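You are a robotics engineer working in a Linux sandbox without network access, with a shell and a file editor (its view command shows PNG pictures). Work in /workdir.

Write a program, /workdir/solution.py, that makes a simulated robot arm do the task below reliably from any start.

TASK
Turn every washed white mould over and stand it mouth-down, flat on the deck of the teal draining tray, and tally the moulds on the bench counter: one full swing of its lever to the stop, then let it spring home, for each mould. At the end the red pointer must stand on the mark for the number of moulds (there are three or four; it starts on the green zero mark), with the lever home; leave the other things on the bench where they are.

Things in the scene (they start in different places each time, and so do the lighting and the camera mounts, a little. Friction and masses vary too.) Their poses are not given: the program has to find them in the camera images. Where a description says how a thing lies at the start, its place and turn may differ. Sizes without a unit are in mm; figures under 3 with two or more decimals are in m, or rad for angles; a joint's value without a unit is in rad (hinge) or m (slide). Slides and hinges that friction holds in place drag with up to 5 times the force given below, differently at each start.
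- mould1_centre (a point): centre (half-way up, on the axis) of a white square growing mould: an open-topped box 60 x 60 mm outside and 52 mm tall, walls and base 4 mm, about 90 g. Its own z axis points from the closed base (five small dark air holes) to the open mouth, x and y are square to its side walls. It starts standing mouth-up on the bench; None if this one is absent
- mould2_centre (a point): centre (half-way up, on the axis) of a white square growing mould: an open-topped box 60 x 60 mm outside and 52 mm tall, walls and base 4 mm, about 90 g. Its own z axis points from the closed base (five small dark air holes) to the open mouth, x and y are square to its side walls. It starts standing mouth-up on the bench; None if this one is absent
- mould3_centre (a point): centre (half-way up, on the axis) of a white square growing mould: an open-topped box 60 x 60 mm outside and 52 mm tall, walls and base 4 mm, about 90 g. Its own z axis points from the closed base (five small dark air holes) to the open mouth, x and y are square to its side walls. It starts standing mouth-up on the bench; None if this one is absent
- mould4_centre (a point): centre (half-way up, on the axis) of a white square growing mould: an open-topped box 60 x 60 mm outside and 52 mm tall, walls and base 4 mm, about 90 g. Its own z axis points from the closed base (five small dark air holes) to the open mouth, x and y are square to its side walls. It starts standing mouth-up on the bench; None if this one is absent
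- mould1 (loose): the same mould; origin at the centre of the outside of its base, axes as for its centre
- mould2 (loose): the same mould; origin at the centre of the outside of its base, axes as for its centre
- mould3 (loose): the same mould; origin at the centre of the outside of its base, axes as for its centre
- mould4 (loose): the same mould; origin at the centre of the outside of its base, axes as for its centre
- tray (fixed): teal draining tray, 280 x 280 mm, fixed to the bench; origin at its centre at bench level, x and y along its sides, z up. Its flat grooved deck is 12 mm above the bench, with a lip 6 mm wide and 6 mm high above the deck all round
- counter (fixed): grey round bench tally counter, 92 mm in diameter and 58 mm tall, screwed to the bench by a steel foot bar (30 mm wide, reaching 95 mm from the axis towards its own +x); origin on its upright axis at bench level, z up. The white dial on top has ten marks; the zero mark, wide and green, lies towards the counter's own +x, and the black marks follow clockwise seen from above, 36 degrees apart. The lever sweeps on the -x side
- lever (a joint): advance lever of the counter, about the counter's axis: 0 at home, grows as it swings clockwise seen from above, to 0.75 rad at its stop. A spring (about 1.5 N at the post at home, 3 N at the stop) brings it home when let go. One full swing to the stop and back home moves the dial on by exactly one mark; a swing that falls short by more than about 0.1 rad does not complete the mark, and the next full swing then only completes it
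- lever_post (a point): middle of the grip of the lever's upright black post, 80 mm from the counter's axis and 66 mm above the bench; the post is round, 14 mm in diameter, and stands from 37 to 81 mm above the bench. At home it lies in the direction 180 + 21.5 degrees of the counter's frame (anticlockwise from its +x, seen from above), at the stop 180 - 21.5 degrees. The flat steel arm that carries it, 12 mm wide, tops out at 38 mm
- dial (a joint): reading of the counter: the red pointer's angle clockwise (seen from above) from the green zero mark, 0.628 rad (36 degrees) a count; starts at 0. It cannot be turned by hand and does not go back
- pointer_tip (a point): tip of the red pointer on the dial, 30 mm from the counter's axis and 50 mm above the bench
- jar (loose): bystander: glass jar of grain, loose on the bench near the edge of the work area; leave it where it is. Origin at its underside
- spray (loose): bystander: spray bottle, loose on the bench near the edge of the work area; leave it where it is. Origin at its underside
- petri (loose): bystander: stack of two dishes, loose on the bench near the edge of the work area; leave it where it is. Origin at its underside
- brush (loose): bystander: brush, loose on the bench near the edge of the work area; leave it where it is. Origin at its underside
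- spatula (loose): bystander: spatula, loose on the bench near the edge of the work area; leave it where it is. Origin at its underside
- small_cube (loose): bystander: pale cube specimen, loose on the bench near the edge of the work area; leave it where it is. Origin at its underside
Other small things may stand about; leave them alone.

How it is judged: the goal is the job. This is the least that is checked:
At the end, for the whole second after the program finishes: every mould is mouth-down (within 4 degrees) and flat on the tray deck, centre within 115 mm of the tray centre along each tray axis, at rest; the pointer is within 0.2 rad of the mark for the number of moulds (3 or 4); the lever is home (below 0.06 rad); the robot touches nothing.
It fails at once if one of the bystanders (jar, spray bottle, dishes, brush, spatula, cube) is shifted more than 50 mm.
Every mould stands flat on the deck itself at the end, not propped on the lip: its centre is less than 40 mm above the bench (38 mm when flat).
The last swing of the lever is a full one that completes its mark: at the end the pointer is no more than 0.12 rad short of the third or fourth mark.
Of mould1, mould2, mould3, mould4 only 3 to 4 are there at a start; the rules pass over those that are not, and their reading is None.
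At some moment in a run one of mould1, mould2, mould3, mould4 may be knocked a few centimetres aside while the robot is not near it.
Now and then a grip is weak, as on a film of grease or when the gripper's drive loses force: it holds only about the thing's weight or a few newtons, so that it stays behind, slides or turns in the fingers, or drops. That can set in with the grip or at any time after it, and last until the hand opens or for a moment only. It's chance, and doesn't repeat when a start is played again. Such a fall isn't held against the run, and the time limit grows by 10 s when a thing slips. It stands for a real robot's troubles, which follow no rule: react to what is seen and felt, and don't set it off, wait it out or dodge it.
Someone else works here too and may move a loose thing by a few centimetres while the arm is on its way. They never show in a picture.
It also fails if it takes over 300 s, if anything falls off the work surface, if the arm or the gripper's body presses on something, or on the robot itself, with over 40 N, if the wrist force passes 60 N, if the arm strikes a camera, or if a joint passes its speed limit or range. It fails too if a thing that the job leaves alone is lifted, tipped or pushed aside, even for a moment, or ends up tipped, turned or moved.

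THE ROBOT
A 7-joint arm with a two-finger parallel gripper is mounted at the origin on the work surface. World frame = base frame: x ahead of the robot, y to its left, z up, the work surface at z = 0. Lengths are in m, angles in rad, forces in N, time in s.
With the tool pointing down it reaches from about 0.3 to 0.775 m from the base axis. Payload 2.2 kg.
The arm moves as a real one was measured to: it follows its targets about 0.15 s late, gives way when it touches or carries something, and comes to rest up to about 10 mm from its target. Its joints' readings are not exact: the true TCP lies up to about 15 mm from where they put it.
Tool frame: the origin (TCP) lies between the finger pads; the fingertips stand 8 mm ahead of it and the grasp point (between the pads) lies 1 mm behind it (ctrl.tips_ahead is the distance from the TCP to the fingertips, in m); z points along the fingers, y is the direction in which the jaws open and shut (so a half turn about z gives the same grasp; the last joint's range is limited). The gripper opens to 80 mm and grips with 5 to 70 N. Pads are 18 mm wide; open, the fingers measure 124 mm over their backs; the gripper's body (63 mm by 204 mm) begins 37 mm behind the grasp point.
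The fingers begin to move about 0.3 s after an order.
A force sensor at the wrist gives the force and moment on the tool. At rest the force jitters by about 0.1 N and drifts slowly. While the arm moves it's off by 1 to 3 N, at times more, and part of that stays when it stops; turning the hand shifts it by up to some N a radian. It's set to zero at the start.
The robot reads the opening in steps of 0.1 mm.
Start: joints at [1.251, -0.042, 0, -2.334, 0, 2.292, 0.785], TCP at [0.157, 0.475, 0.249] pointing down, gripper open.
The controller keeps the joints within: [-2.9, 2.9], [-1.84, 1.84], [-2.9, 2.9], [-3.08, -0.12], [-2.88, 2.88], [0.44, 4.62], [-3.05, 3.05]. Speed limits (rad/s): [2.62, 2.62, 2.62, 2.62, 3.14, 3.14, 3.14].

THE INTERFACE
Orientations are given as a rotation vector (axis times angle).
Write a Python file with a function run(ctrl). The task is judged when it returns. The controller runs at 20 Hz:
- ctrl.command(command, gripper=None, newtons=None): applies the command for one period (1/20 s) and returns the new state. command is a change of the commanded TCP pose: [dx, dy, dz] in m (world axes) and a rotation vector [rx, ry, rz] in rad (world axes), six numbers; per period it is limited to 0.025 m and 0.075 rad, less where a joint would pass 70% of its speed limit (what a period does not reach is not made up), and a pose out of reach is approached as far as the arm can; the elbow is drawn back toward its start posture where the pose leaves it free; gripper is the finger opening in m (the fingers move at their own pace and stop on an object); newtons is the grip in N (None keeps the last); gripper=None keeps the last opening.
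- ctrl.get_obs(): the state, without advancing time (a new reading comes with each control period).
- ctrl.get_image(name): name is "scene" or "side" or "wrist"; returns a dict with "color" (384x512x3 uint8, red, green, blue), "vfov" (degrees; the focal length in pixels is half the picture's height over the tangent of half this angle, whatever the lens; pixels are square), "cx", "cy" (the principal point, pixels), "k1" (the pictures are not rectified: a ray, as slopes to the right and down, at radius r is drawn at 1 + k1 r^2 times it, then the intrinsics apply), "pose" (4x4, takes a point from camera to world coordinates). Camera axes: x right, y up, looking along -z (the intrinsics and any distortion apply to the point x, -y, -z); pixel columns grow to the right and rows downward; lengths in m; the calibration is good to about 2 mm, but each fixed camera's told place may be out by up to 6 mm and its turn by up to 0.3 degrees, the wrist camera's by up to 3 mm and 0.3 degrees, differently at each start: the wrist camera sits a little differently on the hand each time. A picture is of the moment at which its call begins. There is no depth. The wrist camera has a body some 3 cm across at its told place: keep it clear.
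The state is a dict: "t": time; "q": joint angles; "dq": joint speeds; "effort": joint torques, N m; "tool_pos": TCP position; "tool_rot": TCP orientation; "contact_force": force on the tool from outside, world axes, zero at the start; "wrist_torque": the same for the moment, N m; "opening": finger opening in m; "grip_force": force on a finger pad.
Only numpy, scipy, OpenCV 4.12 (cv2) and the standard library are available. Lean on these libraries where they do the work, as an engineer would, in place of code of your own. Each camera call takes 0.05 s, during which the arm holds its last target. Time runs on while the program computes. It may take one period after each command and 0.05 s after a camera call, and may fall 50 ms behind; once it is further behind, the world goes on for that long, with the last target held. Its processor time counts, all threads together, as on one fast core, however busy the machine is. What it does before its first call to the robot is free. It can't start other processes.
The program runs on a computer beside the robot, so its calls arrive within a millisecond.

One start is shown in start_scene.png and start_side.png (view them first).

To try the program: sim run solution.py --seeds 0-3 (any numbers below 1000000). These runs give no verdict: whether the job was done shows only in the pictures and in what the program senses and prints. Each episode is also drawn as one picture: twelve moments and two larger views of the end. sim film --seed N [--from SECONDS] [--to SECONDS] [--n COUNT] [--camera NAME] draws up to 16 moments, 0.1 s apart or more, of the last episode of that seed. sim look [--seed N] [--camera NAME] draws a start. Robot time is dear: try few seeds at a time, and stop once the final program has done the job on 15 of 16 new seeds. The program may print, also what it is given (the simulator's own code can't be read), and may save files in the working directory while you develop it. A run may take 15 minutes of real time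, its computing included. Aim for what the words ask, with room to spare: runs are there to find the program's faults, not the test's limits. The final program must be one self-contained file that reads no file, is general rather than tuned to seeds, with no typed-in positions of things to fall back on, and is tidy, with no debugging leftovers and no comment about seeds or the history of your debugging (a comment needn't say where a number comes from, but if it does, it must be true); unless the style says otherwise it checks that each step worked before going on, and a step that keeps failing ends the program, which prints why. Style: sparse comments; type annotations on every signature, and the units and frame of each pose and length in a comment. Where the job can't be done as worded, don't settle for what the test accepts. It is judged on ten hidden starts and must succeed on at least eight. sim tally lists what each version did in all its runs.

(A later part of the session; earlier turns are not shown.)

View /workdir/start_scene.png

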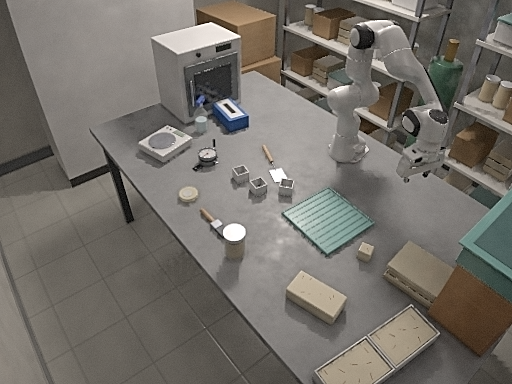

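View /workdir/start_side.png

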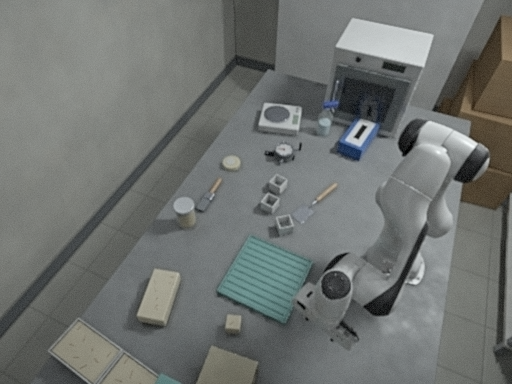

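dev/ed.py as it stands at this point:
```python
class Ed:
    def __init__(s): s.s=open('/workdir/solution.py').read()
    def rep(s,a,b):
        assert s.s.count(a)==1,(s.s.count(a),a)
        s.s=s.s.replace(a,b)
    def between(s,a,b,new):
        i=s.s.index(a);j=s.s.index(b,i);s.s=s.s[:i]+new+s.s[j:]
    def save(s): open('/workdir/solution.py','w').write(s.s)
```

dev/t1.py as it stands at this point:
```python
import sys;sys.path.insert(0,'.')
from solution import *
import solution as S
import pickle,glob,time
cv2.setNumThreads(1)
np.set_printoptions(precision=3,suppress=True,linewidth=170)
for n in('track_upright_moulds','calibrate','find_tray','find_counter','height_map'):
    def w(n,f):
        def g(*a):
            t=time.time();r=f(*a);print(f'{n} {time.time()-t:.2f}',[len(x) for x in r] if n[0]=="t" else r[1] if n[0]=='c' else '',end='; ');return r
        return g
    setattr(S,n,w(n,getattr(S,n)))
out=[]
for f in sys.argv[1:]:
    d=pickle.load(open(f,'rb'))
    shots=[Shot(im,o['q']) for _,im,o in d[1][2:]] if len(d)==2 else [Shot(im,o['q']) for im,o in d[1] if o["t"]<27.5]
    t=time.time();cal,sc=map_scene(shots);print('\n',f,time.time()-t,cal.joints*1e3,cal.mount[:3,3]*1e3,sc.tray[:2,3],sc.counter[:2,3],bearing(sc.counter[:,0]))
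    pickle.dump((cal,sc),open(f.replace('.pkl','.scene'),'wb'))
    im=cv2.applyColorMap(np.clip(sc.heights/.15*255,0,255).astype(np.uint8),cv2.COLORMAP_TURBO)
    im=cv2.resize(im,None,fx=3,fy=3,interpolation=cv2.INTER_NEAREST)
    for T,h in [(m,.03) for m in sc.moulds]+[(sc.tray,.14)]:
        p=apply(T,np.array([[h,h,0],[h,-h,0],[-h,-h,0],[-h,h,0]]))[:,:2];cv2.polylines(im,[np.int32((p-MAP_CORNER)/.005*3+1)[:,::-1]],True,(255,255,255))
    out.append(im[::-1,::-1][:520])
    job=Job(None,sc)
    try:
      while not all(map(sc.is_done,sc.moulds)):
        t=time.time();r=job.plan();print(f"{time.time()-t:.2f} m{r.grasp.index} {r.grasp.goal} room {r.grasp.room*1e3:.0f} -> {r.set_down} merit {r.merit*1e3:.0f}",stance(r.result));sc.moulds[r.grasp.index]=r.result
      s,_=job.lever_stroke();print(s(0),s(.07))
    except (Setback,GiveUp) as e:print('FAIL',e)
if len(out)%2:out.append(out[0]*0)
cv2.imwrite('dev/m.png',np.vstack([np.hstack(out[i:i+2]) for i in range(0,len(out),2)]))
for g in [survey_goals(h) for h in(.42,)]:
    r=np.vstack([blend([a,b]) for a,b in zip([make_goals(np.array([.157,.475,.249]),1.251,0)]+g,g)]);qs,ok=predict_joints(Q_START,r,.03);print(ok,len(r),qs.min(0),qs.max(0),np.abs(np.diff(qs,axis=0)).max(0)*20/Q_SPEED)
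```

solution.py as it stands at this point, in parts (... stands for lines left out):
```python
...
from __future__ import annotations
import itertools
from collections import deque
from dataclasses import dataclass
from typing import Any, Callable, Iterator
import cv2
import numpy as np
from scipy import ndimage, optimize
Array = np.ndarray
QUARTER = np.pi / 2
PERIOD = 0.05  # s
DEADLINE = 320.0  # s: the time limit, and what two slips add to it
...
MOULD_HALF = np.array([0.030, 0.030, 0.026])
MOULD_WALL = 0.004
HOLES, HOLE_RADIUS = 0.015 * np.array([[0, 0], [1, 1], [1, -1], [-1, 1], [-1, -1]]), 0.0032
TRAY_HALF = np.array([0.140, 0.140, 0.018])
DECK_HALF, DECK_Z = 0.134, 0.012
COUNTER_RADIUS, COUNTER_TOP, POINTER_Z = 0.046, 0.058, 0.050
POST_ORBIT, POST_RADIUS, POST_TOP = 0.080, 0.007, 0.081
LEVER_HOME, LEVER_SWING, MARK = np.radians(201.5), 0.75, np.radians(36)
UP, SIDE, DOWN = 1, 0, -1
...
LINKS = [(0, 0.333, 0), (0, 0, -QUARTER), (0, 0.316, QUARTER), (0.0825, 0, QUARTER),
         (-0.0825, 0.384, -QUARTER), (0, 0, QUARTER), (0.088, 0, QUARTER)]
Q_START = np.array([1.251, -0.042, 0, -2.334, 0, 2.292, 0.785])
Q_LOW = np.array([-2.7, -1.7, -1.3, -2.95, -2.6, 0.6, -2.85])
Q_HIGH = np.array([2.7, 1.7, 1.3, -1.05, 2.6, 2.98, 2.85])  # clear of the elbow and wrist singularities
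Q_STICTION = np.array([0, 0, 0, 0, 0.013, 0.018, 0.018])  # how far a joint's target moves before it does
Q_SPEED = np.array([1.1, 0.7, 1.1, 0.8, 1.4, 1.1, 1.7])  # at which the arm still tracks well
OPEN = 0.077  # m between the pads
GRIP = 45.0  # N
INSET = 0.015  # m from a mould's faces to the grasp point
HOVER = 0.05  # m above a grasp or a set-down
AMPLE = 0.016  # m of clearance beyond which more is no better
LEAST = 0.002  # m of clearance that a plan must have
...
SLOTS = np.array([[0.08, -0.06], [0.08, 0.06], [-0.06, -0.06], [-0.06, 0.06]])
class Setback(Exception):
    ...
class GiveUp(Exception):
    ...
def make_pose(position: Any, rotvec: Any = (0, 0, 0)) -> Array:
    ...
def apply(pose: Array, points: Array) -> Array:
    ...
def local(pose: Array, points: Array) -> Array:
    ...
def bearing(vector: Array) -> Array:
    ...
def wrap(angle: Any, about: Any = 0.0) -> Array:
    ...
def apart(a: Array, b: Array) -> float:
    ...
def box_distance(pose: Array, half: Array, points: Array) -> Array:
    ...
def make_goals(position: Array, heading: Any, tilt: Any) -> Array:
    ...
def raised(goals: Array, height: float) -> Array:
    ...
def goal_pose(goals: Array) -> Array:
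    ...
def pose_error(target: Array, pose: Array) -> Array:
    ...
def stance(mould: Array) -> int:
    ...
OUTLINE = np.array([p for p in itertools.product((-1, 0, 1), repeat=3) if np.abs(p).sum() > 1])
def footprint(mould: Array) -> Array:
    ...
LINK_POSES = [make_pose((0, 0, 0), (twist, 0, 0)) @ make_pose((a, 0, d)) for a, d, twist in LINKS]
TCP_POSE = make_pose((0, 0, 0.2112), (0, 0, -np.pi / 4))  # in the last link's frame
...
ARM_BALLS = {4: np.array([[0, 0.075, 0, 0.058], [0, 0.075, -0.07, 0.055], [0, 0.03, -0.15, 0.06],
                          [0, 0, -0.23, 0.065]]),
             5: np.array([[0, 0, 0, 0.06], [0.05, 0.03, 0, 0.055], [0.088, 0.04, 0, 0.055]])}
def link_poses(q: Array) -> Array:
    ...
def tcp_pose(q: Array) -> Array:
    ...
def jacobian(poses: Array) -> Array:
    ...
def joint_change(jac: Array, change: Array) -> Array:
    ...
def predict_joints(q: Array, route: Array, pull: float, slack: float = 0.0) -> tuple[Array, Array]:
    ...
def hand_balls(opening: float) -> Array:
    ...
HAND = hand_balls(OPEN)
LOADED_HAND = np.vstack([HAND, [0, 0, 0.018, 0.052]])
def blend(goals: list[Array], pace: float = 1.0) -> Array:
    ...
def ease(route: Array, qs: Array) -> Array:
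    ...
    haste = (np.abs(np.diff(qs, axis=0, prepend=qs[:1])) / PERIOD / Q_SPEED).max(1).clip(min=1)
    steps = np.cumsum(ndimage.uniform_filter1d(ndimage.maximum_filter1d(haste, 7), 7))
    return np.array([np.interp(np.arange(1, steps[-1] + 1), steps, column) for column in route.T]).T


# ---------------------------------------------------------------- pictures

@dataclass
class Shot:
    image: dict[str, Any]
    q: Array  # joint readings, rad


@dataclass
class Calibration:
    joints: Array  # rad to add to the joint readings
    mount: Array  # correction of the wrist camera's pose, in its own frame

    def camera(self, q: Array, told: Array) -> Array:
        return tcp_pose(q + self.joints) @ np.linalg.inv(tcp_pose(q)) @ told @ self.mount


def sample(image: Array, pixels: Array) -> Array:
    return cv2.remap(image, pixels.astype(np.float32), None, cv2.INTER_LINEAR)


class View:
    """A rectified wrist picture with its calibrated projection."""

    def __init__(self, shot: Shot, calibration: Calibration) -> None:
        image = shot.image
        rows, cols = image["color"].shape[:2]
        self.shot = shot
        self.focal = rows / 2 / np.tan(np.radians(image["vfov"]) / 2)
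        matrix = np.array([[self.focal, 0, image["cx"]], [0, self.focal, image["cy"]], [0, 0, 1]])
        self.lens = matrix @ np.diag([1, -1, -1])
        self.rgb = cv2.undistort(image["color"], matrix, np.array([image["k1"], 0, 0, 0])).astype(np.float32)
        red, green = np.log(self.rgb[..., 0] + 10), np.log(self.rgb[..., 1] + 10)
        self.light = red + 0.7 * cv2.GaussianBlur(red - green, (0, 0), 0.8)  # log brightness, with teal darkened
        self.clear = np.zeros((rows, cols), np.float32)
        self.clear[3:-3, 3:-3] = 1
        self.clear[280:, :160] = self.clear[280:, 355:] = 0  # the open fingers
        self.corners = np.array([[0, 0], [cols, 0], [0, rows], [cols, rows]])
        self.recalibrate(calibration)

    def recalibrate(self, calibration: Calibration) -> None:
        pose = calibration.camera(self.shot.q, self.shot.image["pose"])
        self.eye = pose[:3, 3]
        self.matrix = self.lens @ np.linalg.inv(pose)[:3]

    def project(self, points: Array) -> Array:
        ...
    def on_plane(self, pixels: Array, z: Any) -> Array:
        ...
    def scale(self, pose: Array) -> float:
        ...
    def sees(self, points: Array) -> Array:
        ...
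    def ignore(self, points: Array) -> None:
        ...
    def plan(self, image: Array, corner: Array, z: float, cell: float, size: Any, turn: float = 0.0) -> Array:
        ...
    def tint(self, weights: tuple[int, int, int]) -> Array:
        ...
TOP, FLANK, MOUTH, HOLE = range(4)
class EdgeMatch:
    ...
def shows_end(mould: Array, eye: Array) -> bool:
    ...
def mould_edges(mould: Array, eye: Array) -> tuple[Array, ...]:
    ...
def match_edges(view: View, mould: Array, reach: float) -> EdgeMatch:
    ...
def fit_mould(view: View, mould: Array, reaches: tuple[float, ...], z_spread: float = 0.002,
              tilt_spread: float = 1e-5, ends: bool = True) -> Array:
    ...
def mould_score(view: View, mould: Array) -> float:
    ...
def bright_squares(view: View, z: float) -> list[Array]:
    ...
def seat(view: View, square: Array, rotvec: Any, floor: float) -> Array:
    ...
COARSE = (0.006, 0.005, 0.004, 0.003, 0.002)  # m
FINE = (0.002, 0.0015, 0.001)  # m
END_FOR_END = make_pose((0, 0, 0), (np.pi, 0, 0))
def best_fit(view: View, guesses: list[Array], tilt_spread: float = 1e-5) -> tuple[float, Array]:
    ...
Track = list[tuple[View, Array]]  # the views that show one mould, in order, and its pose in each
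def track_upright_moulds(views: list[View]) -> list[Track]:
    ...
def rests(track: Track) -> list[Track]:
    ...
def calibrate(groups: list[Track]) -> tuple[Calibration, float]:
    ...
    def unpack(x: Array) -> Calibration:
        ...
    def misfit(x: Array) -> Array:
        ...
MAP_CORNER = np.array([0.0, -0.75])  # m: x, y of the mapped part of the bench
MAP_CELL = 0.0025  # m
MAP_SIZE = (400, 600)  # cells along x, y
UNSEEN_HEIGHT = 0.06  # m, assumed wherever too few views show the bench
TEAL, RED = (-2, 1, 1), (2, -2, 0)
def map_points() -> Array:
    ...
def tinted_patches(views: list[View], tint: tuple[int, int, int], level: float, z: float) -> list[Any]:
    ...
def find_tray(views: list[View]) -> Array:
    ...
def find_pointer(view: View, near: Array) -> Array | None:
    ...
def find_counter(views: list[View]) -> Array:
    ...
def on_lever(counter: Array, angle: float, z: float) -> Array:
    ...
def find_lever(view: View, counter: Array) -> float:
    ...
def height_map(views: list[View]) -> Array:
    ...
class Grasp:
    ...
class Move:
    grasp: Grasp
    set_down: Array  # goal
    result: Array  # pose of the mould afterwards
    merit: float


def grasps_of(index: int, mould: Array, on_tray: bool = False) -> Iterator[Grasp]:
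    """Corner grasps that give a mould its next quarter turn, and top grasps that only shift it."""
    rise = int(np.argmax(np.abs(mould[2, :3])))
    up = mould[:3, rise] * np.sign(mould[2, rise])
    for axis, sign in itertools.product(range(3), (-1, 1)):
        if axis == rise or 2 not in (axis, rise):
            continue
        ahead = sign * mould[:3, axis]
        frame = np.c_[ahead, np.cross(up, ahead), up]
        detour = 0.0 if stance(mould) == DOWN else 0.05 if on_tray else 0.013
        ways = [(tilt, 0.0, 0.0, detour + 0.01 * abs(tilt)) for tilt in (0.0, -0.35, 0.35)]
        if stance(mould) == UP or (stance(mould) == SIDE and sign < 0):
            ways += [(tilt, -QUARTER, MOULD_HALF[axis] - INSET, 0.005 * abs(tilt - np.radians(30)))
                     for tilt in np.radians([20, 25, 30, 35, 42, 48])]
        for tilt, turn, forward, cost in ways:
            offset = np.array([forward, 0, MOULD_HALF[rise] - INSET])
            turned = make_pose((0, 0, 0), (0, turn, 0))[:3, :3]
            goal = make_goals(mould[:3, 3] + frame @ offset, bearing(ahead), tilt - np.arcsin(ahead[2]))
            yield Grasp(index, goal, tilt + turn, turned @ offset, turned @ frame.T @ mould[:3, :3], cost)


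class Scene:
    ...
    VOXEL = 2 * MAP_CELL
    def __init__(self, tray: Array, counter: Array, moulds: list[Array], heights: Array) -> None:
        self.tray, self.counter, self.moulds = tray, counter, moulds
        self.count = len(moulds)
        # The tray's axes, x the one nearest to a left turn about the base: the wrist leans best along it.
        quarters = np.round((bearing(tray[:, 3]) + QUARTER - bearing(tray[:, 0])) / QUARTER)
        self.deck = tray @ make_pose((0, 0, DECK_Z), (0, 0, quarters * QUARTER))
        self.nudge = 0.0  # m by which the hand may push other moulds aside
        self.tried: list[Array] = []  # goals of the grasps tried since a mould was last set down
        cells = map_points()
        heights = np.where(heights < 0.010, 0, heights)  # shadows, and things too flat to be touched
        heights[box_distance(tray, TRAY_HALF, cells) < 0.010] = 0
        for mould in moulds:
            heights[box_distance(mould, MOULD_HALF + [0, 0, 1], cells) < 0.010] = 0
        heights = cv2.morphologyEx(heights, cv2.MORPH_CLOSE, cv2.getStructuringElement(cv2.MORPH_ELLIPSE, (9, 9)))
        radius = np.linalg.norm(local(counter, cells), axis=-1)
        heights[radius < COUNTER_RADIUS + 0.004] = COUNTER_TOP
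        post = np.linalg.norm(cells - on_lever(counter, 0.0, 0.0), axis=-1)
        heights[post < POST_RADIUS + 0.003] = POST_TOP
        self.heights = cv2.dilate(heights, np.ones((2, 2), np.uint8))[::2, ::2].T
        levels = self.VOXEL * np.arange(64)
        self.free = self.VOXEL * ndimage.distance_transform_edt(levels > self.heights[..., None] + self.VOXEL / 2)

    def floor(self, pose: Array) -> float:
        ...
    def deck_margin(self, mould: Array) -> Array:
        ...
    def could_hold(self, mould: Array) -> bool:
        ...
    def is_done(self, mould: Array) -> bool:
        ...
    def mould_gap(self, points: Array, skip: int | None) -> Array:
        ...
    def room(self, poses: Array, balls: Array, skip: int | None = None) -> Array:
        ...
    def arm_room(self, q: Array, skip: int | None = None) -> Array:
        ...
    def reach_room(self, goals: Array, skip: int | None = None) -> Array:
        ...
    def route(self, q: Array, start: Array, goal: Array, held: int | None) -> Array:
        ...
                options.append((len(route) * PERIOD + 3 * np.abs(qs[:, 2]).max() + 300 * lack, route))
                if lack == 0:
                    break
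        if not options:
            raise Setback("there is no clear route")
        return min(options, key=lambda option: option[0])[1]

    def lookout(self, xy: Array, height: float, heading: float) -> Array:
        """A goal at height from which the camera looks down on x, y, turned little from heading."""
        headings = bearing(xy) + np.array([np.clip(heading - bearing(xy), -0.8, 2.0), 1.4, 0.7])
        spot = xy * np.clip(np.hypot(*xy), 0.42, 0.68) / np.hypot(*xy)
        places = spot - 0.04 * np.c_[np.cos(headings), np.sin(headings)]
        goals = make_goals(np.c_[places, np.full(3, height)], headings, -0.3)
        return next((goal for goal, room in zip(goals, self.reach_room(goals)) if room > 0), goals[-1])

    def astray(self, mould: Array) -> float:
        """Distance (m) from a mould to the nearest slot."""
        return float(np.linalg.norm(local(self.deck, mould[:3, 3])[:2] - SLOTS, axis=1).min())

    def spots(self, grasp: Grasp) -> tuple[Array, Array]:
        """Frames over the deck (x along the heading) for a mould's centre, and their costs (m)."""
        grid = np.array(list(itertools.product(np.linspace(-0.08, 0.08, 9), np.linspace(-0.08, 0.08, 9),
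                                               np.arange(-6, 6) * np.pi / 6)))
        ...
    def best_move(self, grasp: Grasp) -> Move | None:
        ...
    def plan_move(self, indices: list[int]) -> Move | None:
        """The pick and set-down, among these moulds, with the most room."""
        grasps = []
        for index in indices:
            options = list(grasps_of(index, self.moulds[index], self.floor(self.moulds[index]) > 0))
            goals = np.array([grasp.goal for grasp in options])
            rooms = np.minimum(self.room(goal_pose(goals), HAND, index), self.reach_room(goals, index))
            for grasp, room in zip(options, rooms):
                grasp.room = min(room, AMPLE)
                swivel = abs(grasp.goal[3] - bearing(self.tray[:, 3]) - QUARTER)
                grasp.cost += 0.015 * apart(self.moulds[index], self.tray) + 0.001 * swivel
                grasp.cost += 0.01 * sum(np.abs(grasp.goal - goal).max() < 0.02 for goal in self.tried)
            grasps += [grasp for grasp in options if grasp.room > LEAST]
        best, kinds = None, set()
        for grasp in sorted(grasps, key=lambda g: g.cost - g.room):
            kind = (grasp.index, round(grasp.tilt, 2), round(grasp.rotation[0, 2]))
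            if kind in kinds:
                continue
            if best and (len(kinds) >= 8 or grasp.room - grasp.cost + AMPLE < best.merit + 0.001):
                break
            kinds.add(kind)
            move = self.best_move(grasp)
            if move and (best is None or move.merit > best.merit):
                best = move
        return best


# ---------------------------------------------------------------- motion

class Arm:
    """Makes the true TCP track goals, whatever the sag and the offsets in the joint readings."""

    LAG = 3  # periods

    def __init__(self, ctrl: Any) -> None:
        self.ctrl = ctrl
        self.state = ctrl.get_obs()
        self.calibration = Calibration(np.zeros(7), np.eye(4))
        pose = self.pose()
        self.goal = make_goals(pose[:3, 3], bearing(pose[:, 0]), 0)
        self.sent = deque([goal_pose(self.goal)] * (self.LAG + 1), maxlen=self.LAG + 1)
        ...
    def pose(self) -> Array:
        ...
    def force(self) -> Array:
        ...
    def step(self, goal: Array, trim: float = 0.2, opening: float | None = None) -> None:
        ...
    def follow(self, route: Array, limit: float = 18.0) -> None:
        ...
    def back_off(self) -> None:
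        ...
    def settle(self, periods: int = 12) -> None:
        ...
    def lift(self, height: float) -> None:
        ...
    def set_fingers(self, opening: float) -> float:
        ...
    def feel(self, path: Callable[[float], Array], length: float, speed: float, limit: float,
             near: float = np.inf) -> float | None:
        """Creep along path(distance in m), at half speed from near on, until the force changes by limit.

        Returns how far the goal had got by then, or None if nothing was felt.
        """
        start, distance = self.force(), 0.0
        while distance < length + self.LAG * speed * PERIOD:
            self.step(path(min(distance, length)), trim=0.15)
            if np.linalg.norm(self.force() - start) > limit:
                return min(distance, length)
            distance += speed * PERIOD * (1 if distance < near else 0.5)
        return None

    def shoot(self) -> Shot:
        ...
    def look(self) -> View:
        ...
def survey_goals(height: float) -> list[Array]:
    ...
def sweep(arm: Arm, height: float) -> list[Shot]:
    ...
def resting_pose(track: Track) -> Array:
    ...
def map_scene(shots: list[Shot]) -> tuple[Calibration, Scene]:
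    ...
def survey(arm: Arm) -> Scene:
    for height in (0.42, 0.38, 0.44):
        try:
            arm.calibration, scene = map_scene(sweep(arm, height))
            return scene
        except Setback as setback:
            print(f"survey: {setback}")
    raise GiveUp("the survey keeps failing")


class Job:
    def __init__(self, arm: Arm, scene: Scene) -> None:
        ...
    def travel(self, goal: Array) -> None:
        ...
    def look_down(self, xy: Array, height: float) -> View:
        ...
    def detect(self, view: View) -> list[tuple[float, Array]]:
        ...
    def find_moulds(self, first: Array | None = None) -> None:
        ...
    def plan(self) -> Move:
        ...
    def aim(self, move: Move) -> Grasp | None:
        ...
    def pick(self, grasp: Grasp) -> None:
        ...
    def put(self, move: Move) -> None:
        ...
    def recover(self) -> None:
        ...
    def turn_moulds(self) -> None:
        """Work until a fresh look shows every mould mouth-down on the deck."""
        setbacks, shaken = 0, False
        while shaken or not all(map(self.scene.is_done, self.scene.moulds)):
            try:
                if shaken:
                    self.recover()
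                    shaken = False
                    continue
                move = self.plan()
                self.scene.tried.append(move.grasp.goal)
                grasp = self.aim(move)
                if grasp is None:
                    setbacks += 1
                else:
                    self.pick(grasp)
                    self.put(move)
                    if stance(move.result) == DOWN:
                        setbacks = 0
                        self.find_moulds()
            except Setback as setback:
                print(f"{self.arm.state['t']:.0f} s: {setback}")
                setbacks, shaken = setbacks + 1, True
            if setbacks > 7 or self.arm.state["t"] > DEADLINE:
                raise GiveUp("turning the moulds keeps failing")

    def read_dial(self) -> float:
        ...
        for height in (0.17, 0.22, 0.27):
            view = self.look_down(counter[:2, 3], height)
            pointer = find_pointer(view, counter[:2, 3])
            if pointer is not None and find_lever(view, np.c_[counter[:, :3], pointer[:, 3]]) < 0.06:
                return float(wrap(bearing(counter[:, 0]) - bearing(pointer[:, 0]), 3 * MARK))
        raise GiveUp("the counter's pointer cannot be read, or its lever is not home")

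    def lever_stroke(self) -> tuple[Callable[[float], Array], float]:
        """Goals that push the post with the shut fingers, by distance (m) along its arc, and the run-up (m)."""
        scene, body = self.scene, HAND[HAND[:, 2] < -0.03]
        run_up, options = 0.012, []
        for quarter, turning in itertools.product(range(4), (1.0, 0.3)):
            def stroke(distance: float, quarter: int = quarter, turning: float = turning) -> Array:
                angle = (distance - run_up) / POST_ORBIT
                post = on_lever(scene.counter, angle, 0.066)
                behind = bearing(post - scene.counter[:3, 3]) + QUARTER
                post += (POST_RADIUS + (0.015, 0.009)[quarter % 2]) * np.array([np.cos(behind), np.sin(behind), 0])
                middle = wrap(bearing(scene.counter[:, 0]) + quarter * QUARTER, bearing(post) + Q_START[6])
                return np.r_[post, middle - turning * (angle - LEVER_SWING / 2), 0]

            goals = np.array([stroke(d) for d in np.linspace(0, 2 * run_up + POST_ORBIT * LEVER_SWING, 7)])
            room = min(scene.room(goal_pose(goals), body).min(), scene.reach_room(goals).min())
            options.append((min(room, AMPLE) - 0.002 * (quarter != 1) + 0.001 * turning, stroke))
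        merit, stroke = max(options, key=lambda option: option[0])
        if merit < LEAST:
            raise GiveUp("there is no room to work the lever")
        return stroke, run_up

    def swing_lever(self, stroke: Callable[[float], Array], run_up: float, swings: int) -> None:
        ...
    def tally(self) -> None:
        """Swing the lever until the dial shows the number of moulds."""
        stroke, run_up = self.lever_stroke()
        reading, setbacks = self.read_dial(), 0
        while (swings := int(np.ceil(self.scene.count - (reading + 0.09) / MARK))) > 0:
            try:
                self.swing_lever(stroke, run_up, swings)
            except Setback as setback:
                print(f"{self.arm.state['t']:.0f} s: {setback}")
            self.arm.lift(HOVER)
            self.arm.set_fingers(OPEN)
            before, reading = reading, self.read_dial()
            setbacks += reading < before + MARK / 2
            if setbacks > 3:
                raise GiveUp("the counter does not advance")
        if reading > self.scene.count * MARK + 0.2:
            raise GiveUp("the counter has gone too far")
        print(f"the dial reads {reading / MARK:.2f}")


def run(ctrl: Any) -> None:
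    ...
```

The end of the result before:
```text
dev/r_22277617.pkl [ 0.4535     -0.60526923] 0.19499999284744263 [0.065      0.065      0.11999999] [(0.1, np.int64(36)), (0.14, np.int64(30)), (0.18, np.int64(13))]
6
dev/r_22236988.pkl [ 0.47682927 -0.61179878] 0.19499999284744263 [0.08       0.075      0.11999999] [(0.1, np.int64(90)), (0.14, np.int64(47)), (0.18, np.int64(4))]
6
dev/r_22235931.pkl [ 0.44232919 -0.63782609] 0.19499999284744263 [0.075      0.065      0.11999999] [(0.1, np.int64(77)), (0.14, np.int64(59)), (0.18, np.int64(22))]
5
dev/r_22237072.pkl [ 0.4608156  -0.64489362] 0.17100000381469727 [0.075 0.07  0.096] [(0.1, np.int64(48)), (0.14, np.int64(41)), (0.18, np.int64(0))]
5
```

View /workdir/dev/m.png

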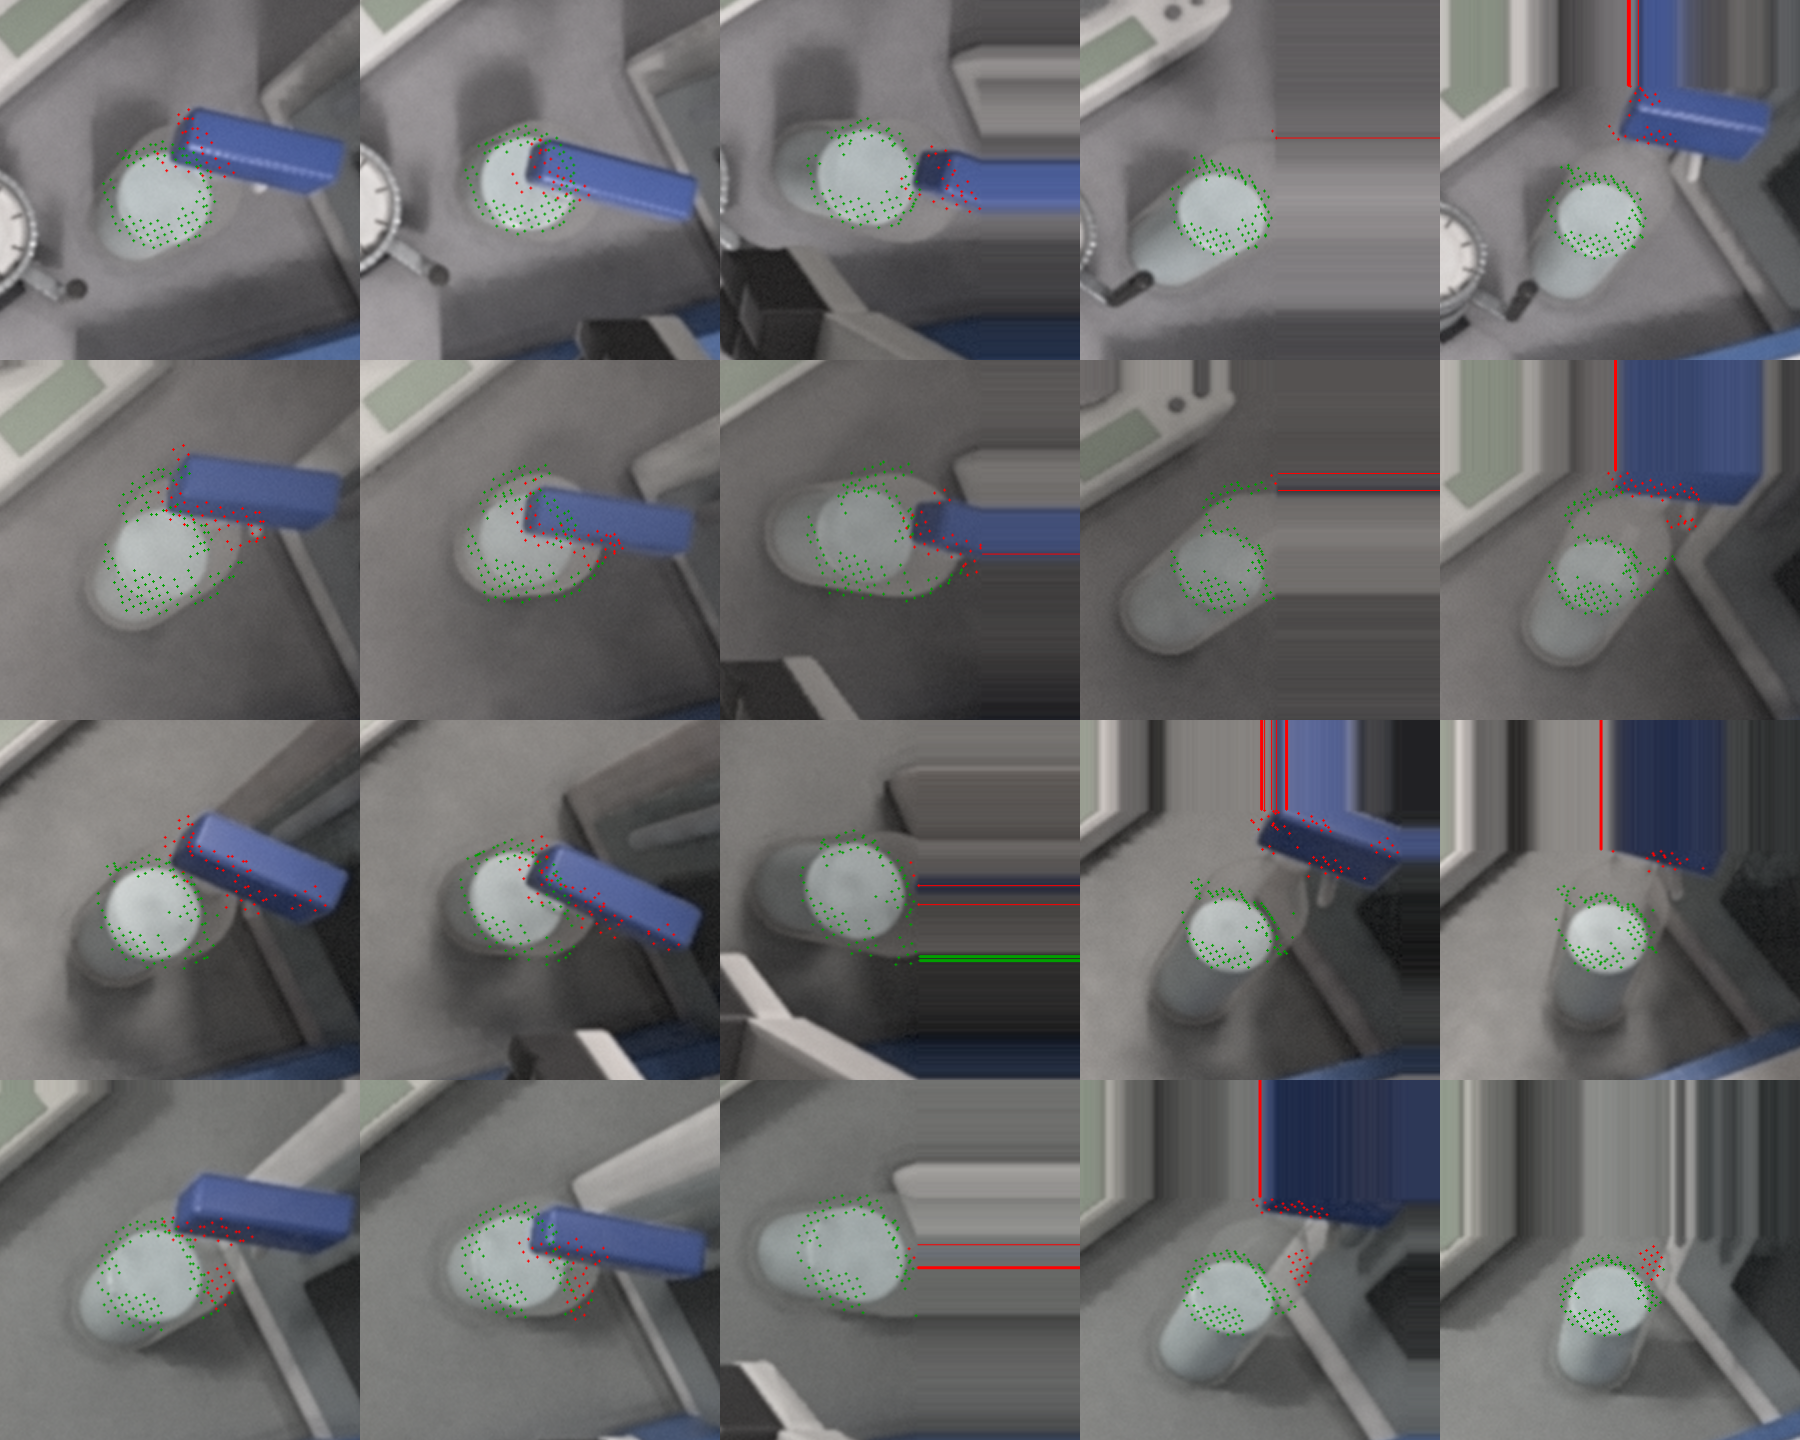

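```bash
cd /workdir; python - <<'E'
import sys;sys.path.insert(0,'dev')
from ed import Ed
e=Ed()
e.rep('''        radius = np.linalg.norm(local(counter, cells), axis=-1)
''','''        things, number = ndimage.label(ndimage.binary_fill_holes(heights > UNSEEN_HEIGHT + 0.01))
        tops = ndimage.maximum(heights, things, np.arange(number + 1))[things]
        tall = (things > 0) & (tops > 0.15)  # seen only in part, or clear like the bottle: take them as columns
        heights[tall] = tops[tall] + 0.02
        radius = np.linalg.norm(local(counter, cells), axis=-1)
''')
e.between("    def lookout(","    def astray",'''    def lookout(self, xy: Array, height: float, heading: float) -> Array:
        """A clear goal, at height or above, from which the camera looks down on x, y, turned little from heading."""
        headings = bearing(xy) + np.array([np.clip(heading - bearing(xy), -0.8, 2.0), 1.4, 0.7])
        spot = xy * np.clip(np.hypot(*xy), 0.42, 0.68) / np.hypot(*xy)
        places = spot - 0.04 * np.c_[np.cos(headings), np.sin(headings)]
        goals = make_goals(np.c_[places, np.full(3, height)], headings, -0.3)
        goals = np.vstack([goals, raised(goals, 0.04), raised(goals, 0.08)])
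        clear = (self.reach_room(goals) > 0) & (self.room(goal_pose(goals), HAND) > 0.03)
        return goals[clear.argmax() if clear.any() else -1]

''')
e.rep('''def grasps_of(index''','''@dataclass
class Stroke:
    """A way to swing the lever: the shut fingers push its post from behind, or the jaws pinch it."""

    counter: Array
    pinch: bool
    quarter: int  # quarter turns from the counter's x to the heading at mid-swing
    turning: float  # share of the lever's turn that the hand follows
    tilt: float = 0.0

    @property
    def run_up(self) -> float:
        """Distance (m) along the arc before the post moves."""
        return 0.0 if self.pinch else 0.012

    @property
    def opening(self) -> float:
        """Of the fingers between swings (m)."""
        return 0.03 if self.pinch else 0.0

    def goal(self, distance: float) -> Array:
        """The goal at a distance (m) along the post's arc."""
        angle = (distance - self.run_up) / POST_ORBIT
        point = on_lever(self.counter, angle, 0.071 if self.pinch else 0.066)
        if not self.pinch:
            behind = bearing(point - self.counter[:3, 3]) + QUARTER
            point += (POST_RADIUS + (0.015, 0.009)[self.quarter % 2]) * np.array([np.cos(behind), np.sin(behind), 0])
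        middle = wrap(bearing(self.counter[:, 0]) + self.quarter * QUARTER, bearing(self.counter[:, 3]) + Q_START[6])
        return np.r_[point, middle - self.turning * (angle - LEVER_SWING / 2), self.tilt]


def grasps_of(index''')
e.rep('''                best = move
        return best
''','''                best = move
        return best

    def plan_stroke(self) -> Stroke:
        """The stroke with the most room; a push, which needs no grip, is preferred."""
        strokes = [Stroke(self.counter, False, quarter, turning) for quarter in range(4) for turning in (1.0, 0.3)]
        strokes += [Stroke(self.counter, True, 1, 1.0, tilt) for tilt in (0.0, 0.1, 0.2, 0.3)]
        body, options = HAND[HAND[:, 2] < -0.03], []
        for stroke in strokes:
            goals = np.array([stroke.goal(d) for d in np.linspace(0, stroke.run_up + POST_ORBIT * LEVER_SWING + 0.012)])
            room = min(self.room(goal_pose(goals), body).min(), self.reach_room(goals[::7]).min(), AMPLE)
            cost = 0.004 * stroke.pinch + 0.002 * (stroke.quarter != 1) + 0.001 * (stroke.tilt - stroke.turning)
            if room > LEAST:
                options.append((room - cost, stroke))
        if not options:
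            raise GiveUp("there is no room to work the lever")
        return max(options, key=lambda option: option[0])[1]
''')
e.rep('''             near: float = np.inf) -> float | None:''','''             near: float = np.inf, trim: float = 0.15) -> float | None:''')
e.rep("self.step(path(min(distance, length)), trim=0.15)","self.step(path(min(distance, length)), trim)")
e.between("    def lever_stroke(self)","            except Setback as setback:\n                print(f\"{self.arm.state['t']:.0f} s: {setback}\")\n            self.arm.lift(HOVER)",'''    def swing_lever(self, stroke: Stroke, swings: int) -> None:
        """Drive the post until the stop is felt, then leave it to the spring to take it home."""
        arm = self.arm
        self.travel(raised(stroke.goal(0), HOVER))
        arm.set_fingers(stroke.opening)
        if arm.feel(lambda depth: raised(stroke.goal(0), HOVER - depth), HOVER, 0.04, 7.0) is not None:
            raise Setback("the fingers landed on the counter")
        full = stroke.run_up + POST_ORBIT * LEVER_SWING
        most = full + 0.03  # the arm gives way at the stop
        for _ in range(swings):
            arm.settle(10)
            if stroke.pinch:
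                if abs(arm.set_fingers(0.0) - 2 * POST_RADIUS) > 0.003:
                    raise Setback("the fingers did not close on the post")
                stop = arm.feel(stroke.goal, most, 0.04, 12.0, trim=0)
                arm.set_fingers(stroke.opening)
            else:
                stop = arm.feel(stroke.goal, most, 0.04, 12.0)
            back = (1 + np.cos(np.linspace(0, np.pi, 30))) / 2 * (most if stop is None else stop)
            arm.follow(np.array([stroke.goal(distance) for distance in back]), limit=30.0)
            if stop is None or stop < full - 0.006:
                raise Setback("the lever's stop was not felt where it should be")
        arm.settle(10)

    def tally(self) -> None:
        """Swing the lever until the dial shows the number of moulds."""
        stroke = self.scene.plan_stroke()
        reading, setbacks = self.read_dial(), 0
        while (swings := int(np.ceil(self.scene.count - (reading + 0.09) / MARK))) > 0:
            try:
                self.swing_lever(stroke, swings)
''')
e.rep('''            self.arm.lift(HOVER)
            self.arm.set_fingers(OPEN)
''','''                self.arm.set_fingers(stroke.opening)
            self.arm.lift(HOVER)
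            self.arm.set_fingers(OPEN)
''')
e.save()
E
awk 'length>120' solution.py; export OMP_NUM_THREADS=1
sed -i 's/s,_=job.lever_stroke();print(s(0),s(.07))/s=sc.plan_stroke();print(s.pinch,s.quarter,s.turning,s.tilt,sc.room(goal_pose(np.array([s.goal(d) for d in np.linspace(0,.08,9)])),HAND[HAND[:,2]<-.03]),sc.lookout(sc.counter[:2,3],.17,s.goal(0)[3]))/' dev/t1.py
python dev/t1.py dev/r_22277617.pkl dev/r_22236988.pkl dev/r_22237072.pkl dev/r_22235837.pkl | grep -v merit
```

View /workdir/dev/m.png

```text
track_upright_moulds 4.41 [12, 13, 10]; calibrate 0.11 0.1199929475158612; find_tray 0.30 ; find_counter 0.37 ; height_map 4.90 ; 
 dev/r_22277617.pkl 11.066540956497192 [-0.     7.447  3.549 -1.82  18.425 -6.459 -0.181] [-1.753  1.185  1.618] [0.455 0.357] [ 0.491 -0.489] 0.21138225219824233
True 1 1.0 0.1 [0.008 0.015 0.012 0.015 0.018 0.024 0.029 0.037 0.04 ] [ 0.442 -0.477  0.21  -0.083 -0.3  ]
track_upright_moulds 4.08 [12, 11, 13, 10]; calibrate 0.23 0.16958018691872567; find_tray 0.30 ; find_counter 0.37 ; height_map 5.90 ; 
 dev/r_22236988.pkl 11.990391492843628 [-0.     5.729  6.963 -3.718 19.892 -3.339 -6.226] [-0.502  2.132  0.318] [0.478 0.369] [ 0.559 -0.313] 0.31206261520911016
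False 1 1.0 0.0 [0.021 0.021 0.021 0.021 0.021 0.021 0.021 0.021 0.021] [ 0.555 -0.353  0.17   1.489 -0.3  ]
track_upright_moulds 5.08 [10, 10, 12]; calibrate 0.10 0.13190727244646894; find_tray 0.21 ; find_counter 0.43 ; height_map 5.59 ; 
 dev/r_22237072.pkl 12.497860431671143 [-0.     8.23   3.972 -1.359 20.127 -5.122  0.979] [-1.495  0.264  0.136] [0.469 0.389] [ 0.552 -0.388] 0.07408272239145926
False 1 1.0 0.0 [0.021 0.022 0.021 0.021 0.021 0.021 0.021 0.021 0.021] [ 0.544 -0.428  0.17   1.387 -0.3  ]
track_upright_moulds 4.26 [11, 14, 11, 11]; calibrate 0.17 0.11811914202924356; find_tray 0.32 ; find_counter 0.46 ; height_map 5.50 ; 
 dev/r_22235837.pkl 11.873757123947144 [ 0.     7.109  3.58  -2.146 18.915 -6.106 -2.218] [0.324 2.83  0.421] [0.439 0.324] [ 0.609 -0.239] 0.023580185571979047
False 1 1.0 0.0 [0.017 0.019 0.018 0.017 0.02  0.017 0.017 0.018 0.021] [ 0.611 -0.279  0.17   1.626 -0.3  ]
True 257 [-0.472 -0.988 -0.793 -2.779 -0.431  1.861  0.099] [ 1.25   0.091  0.271 -1.893  0.401  2.537  1.435] [0.753 1.852 0.535 1.551 1.092 0.769 0.612]
```

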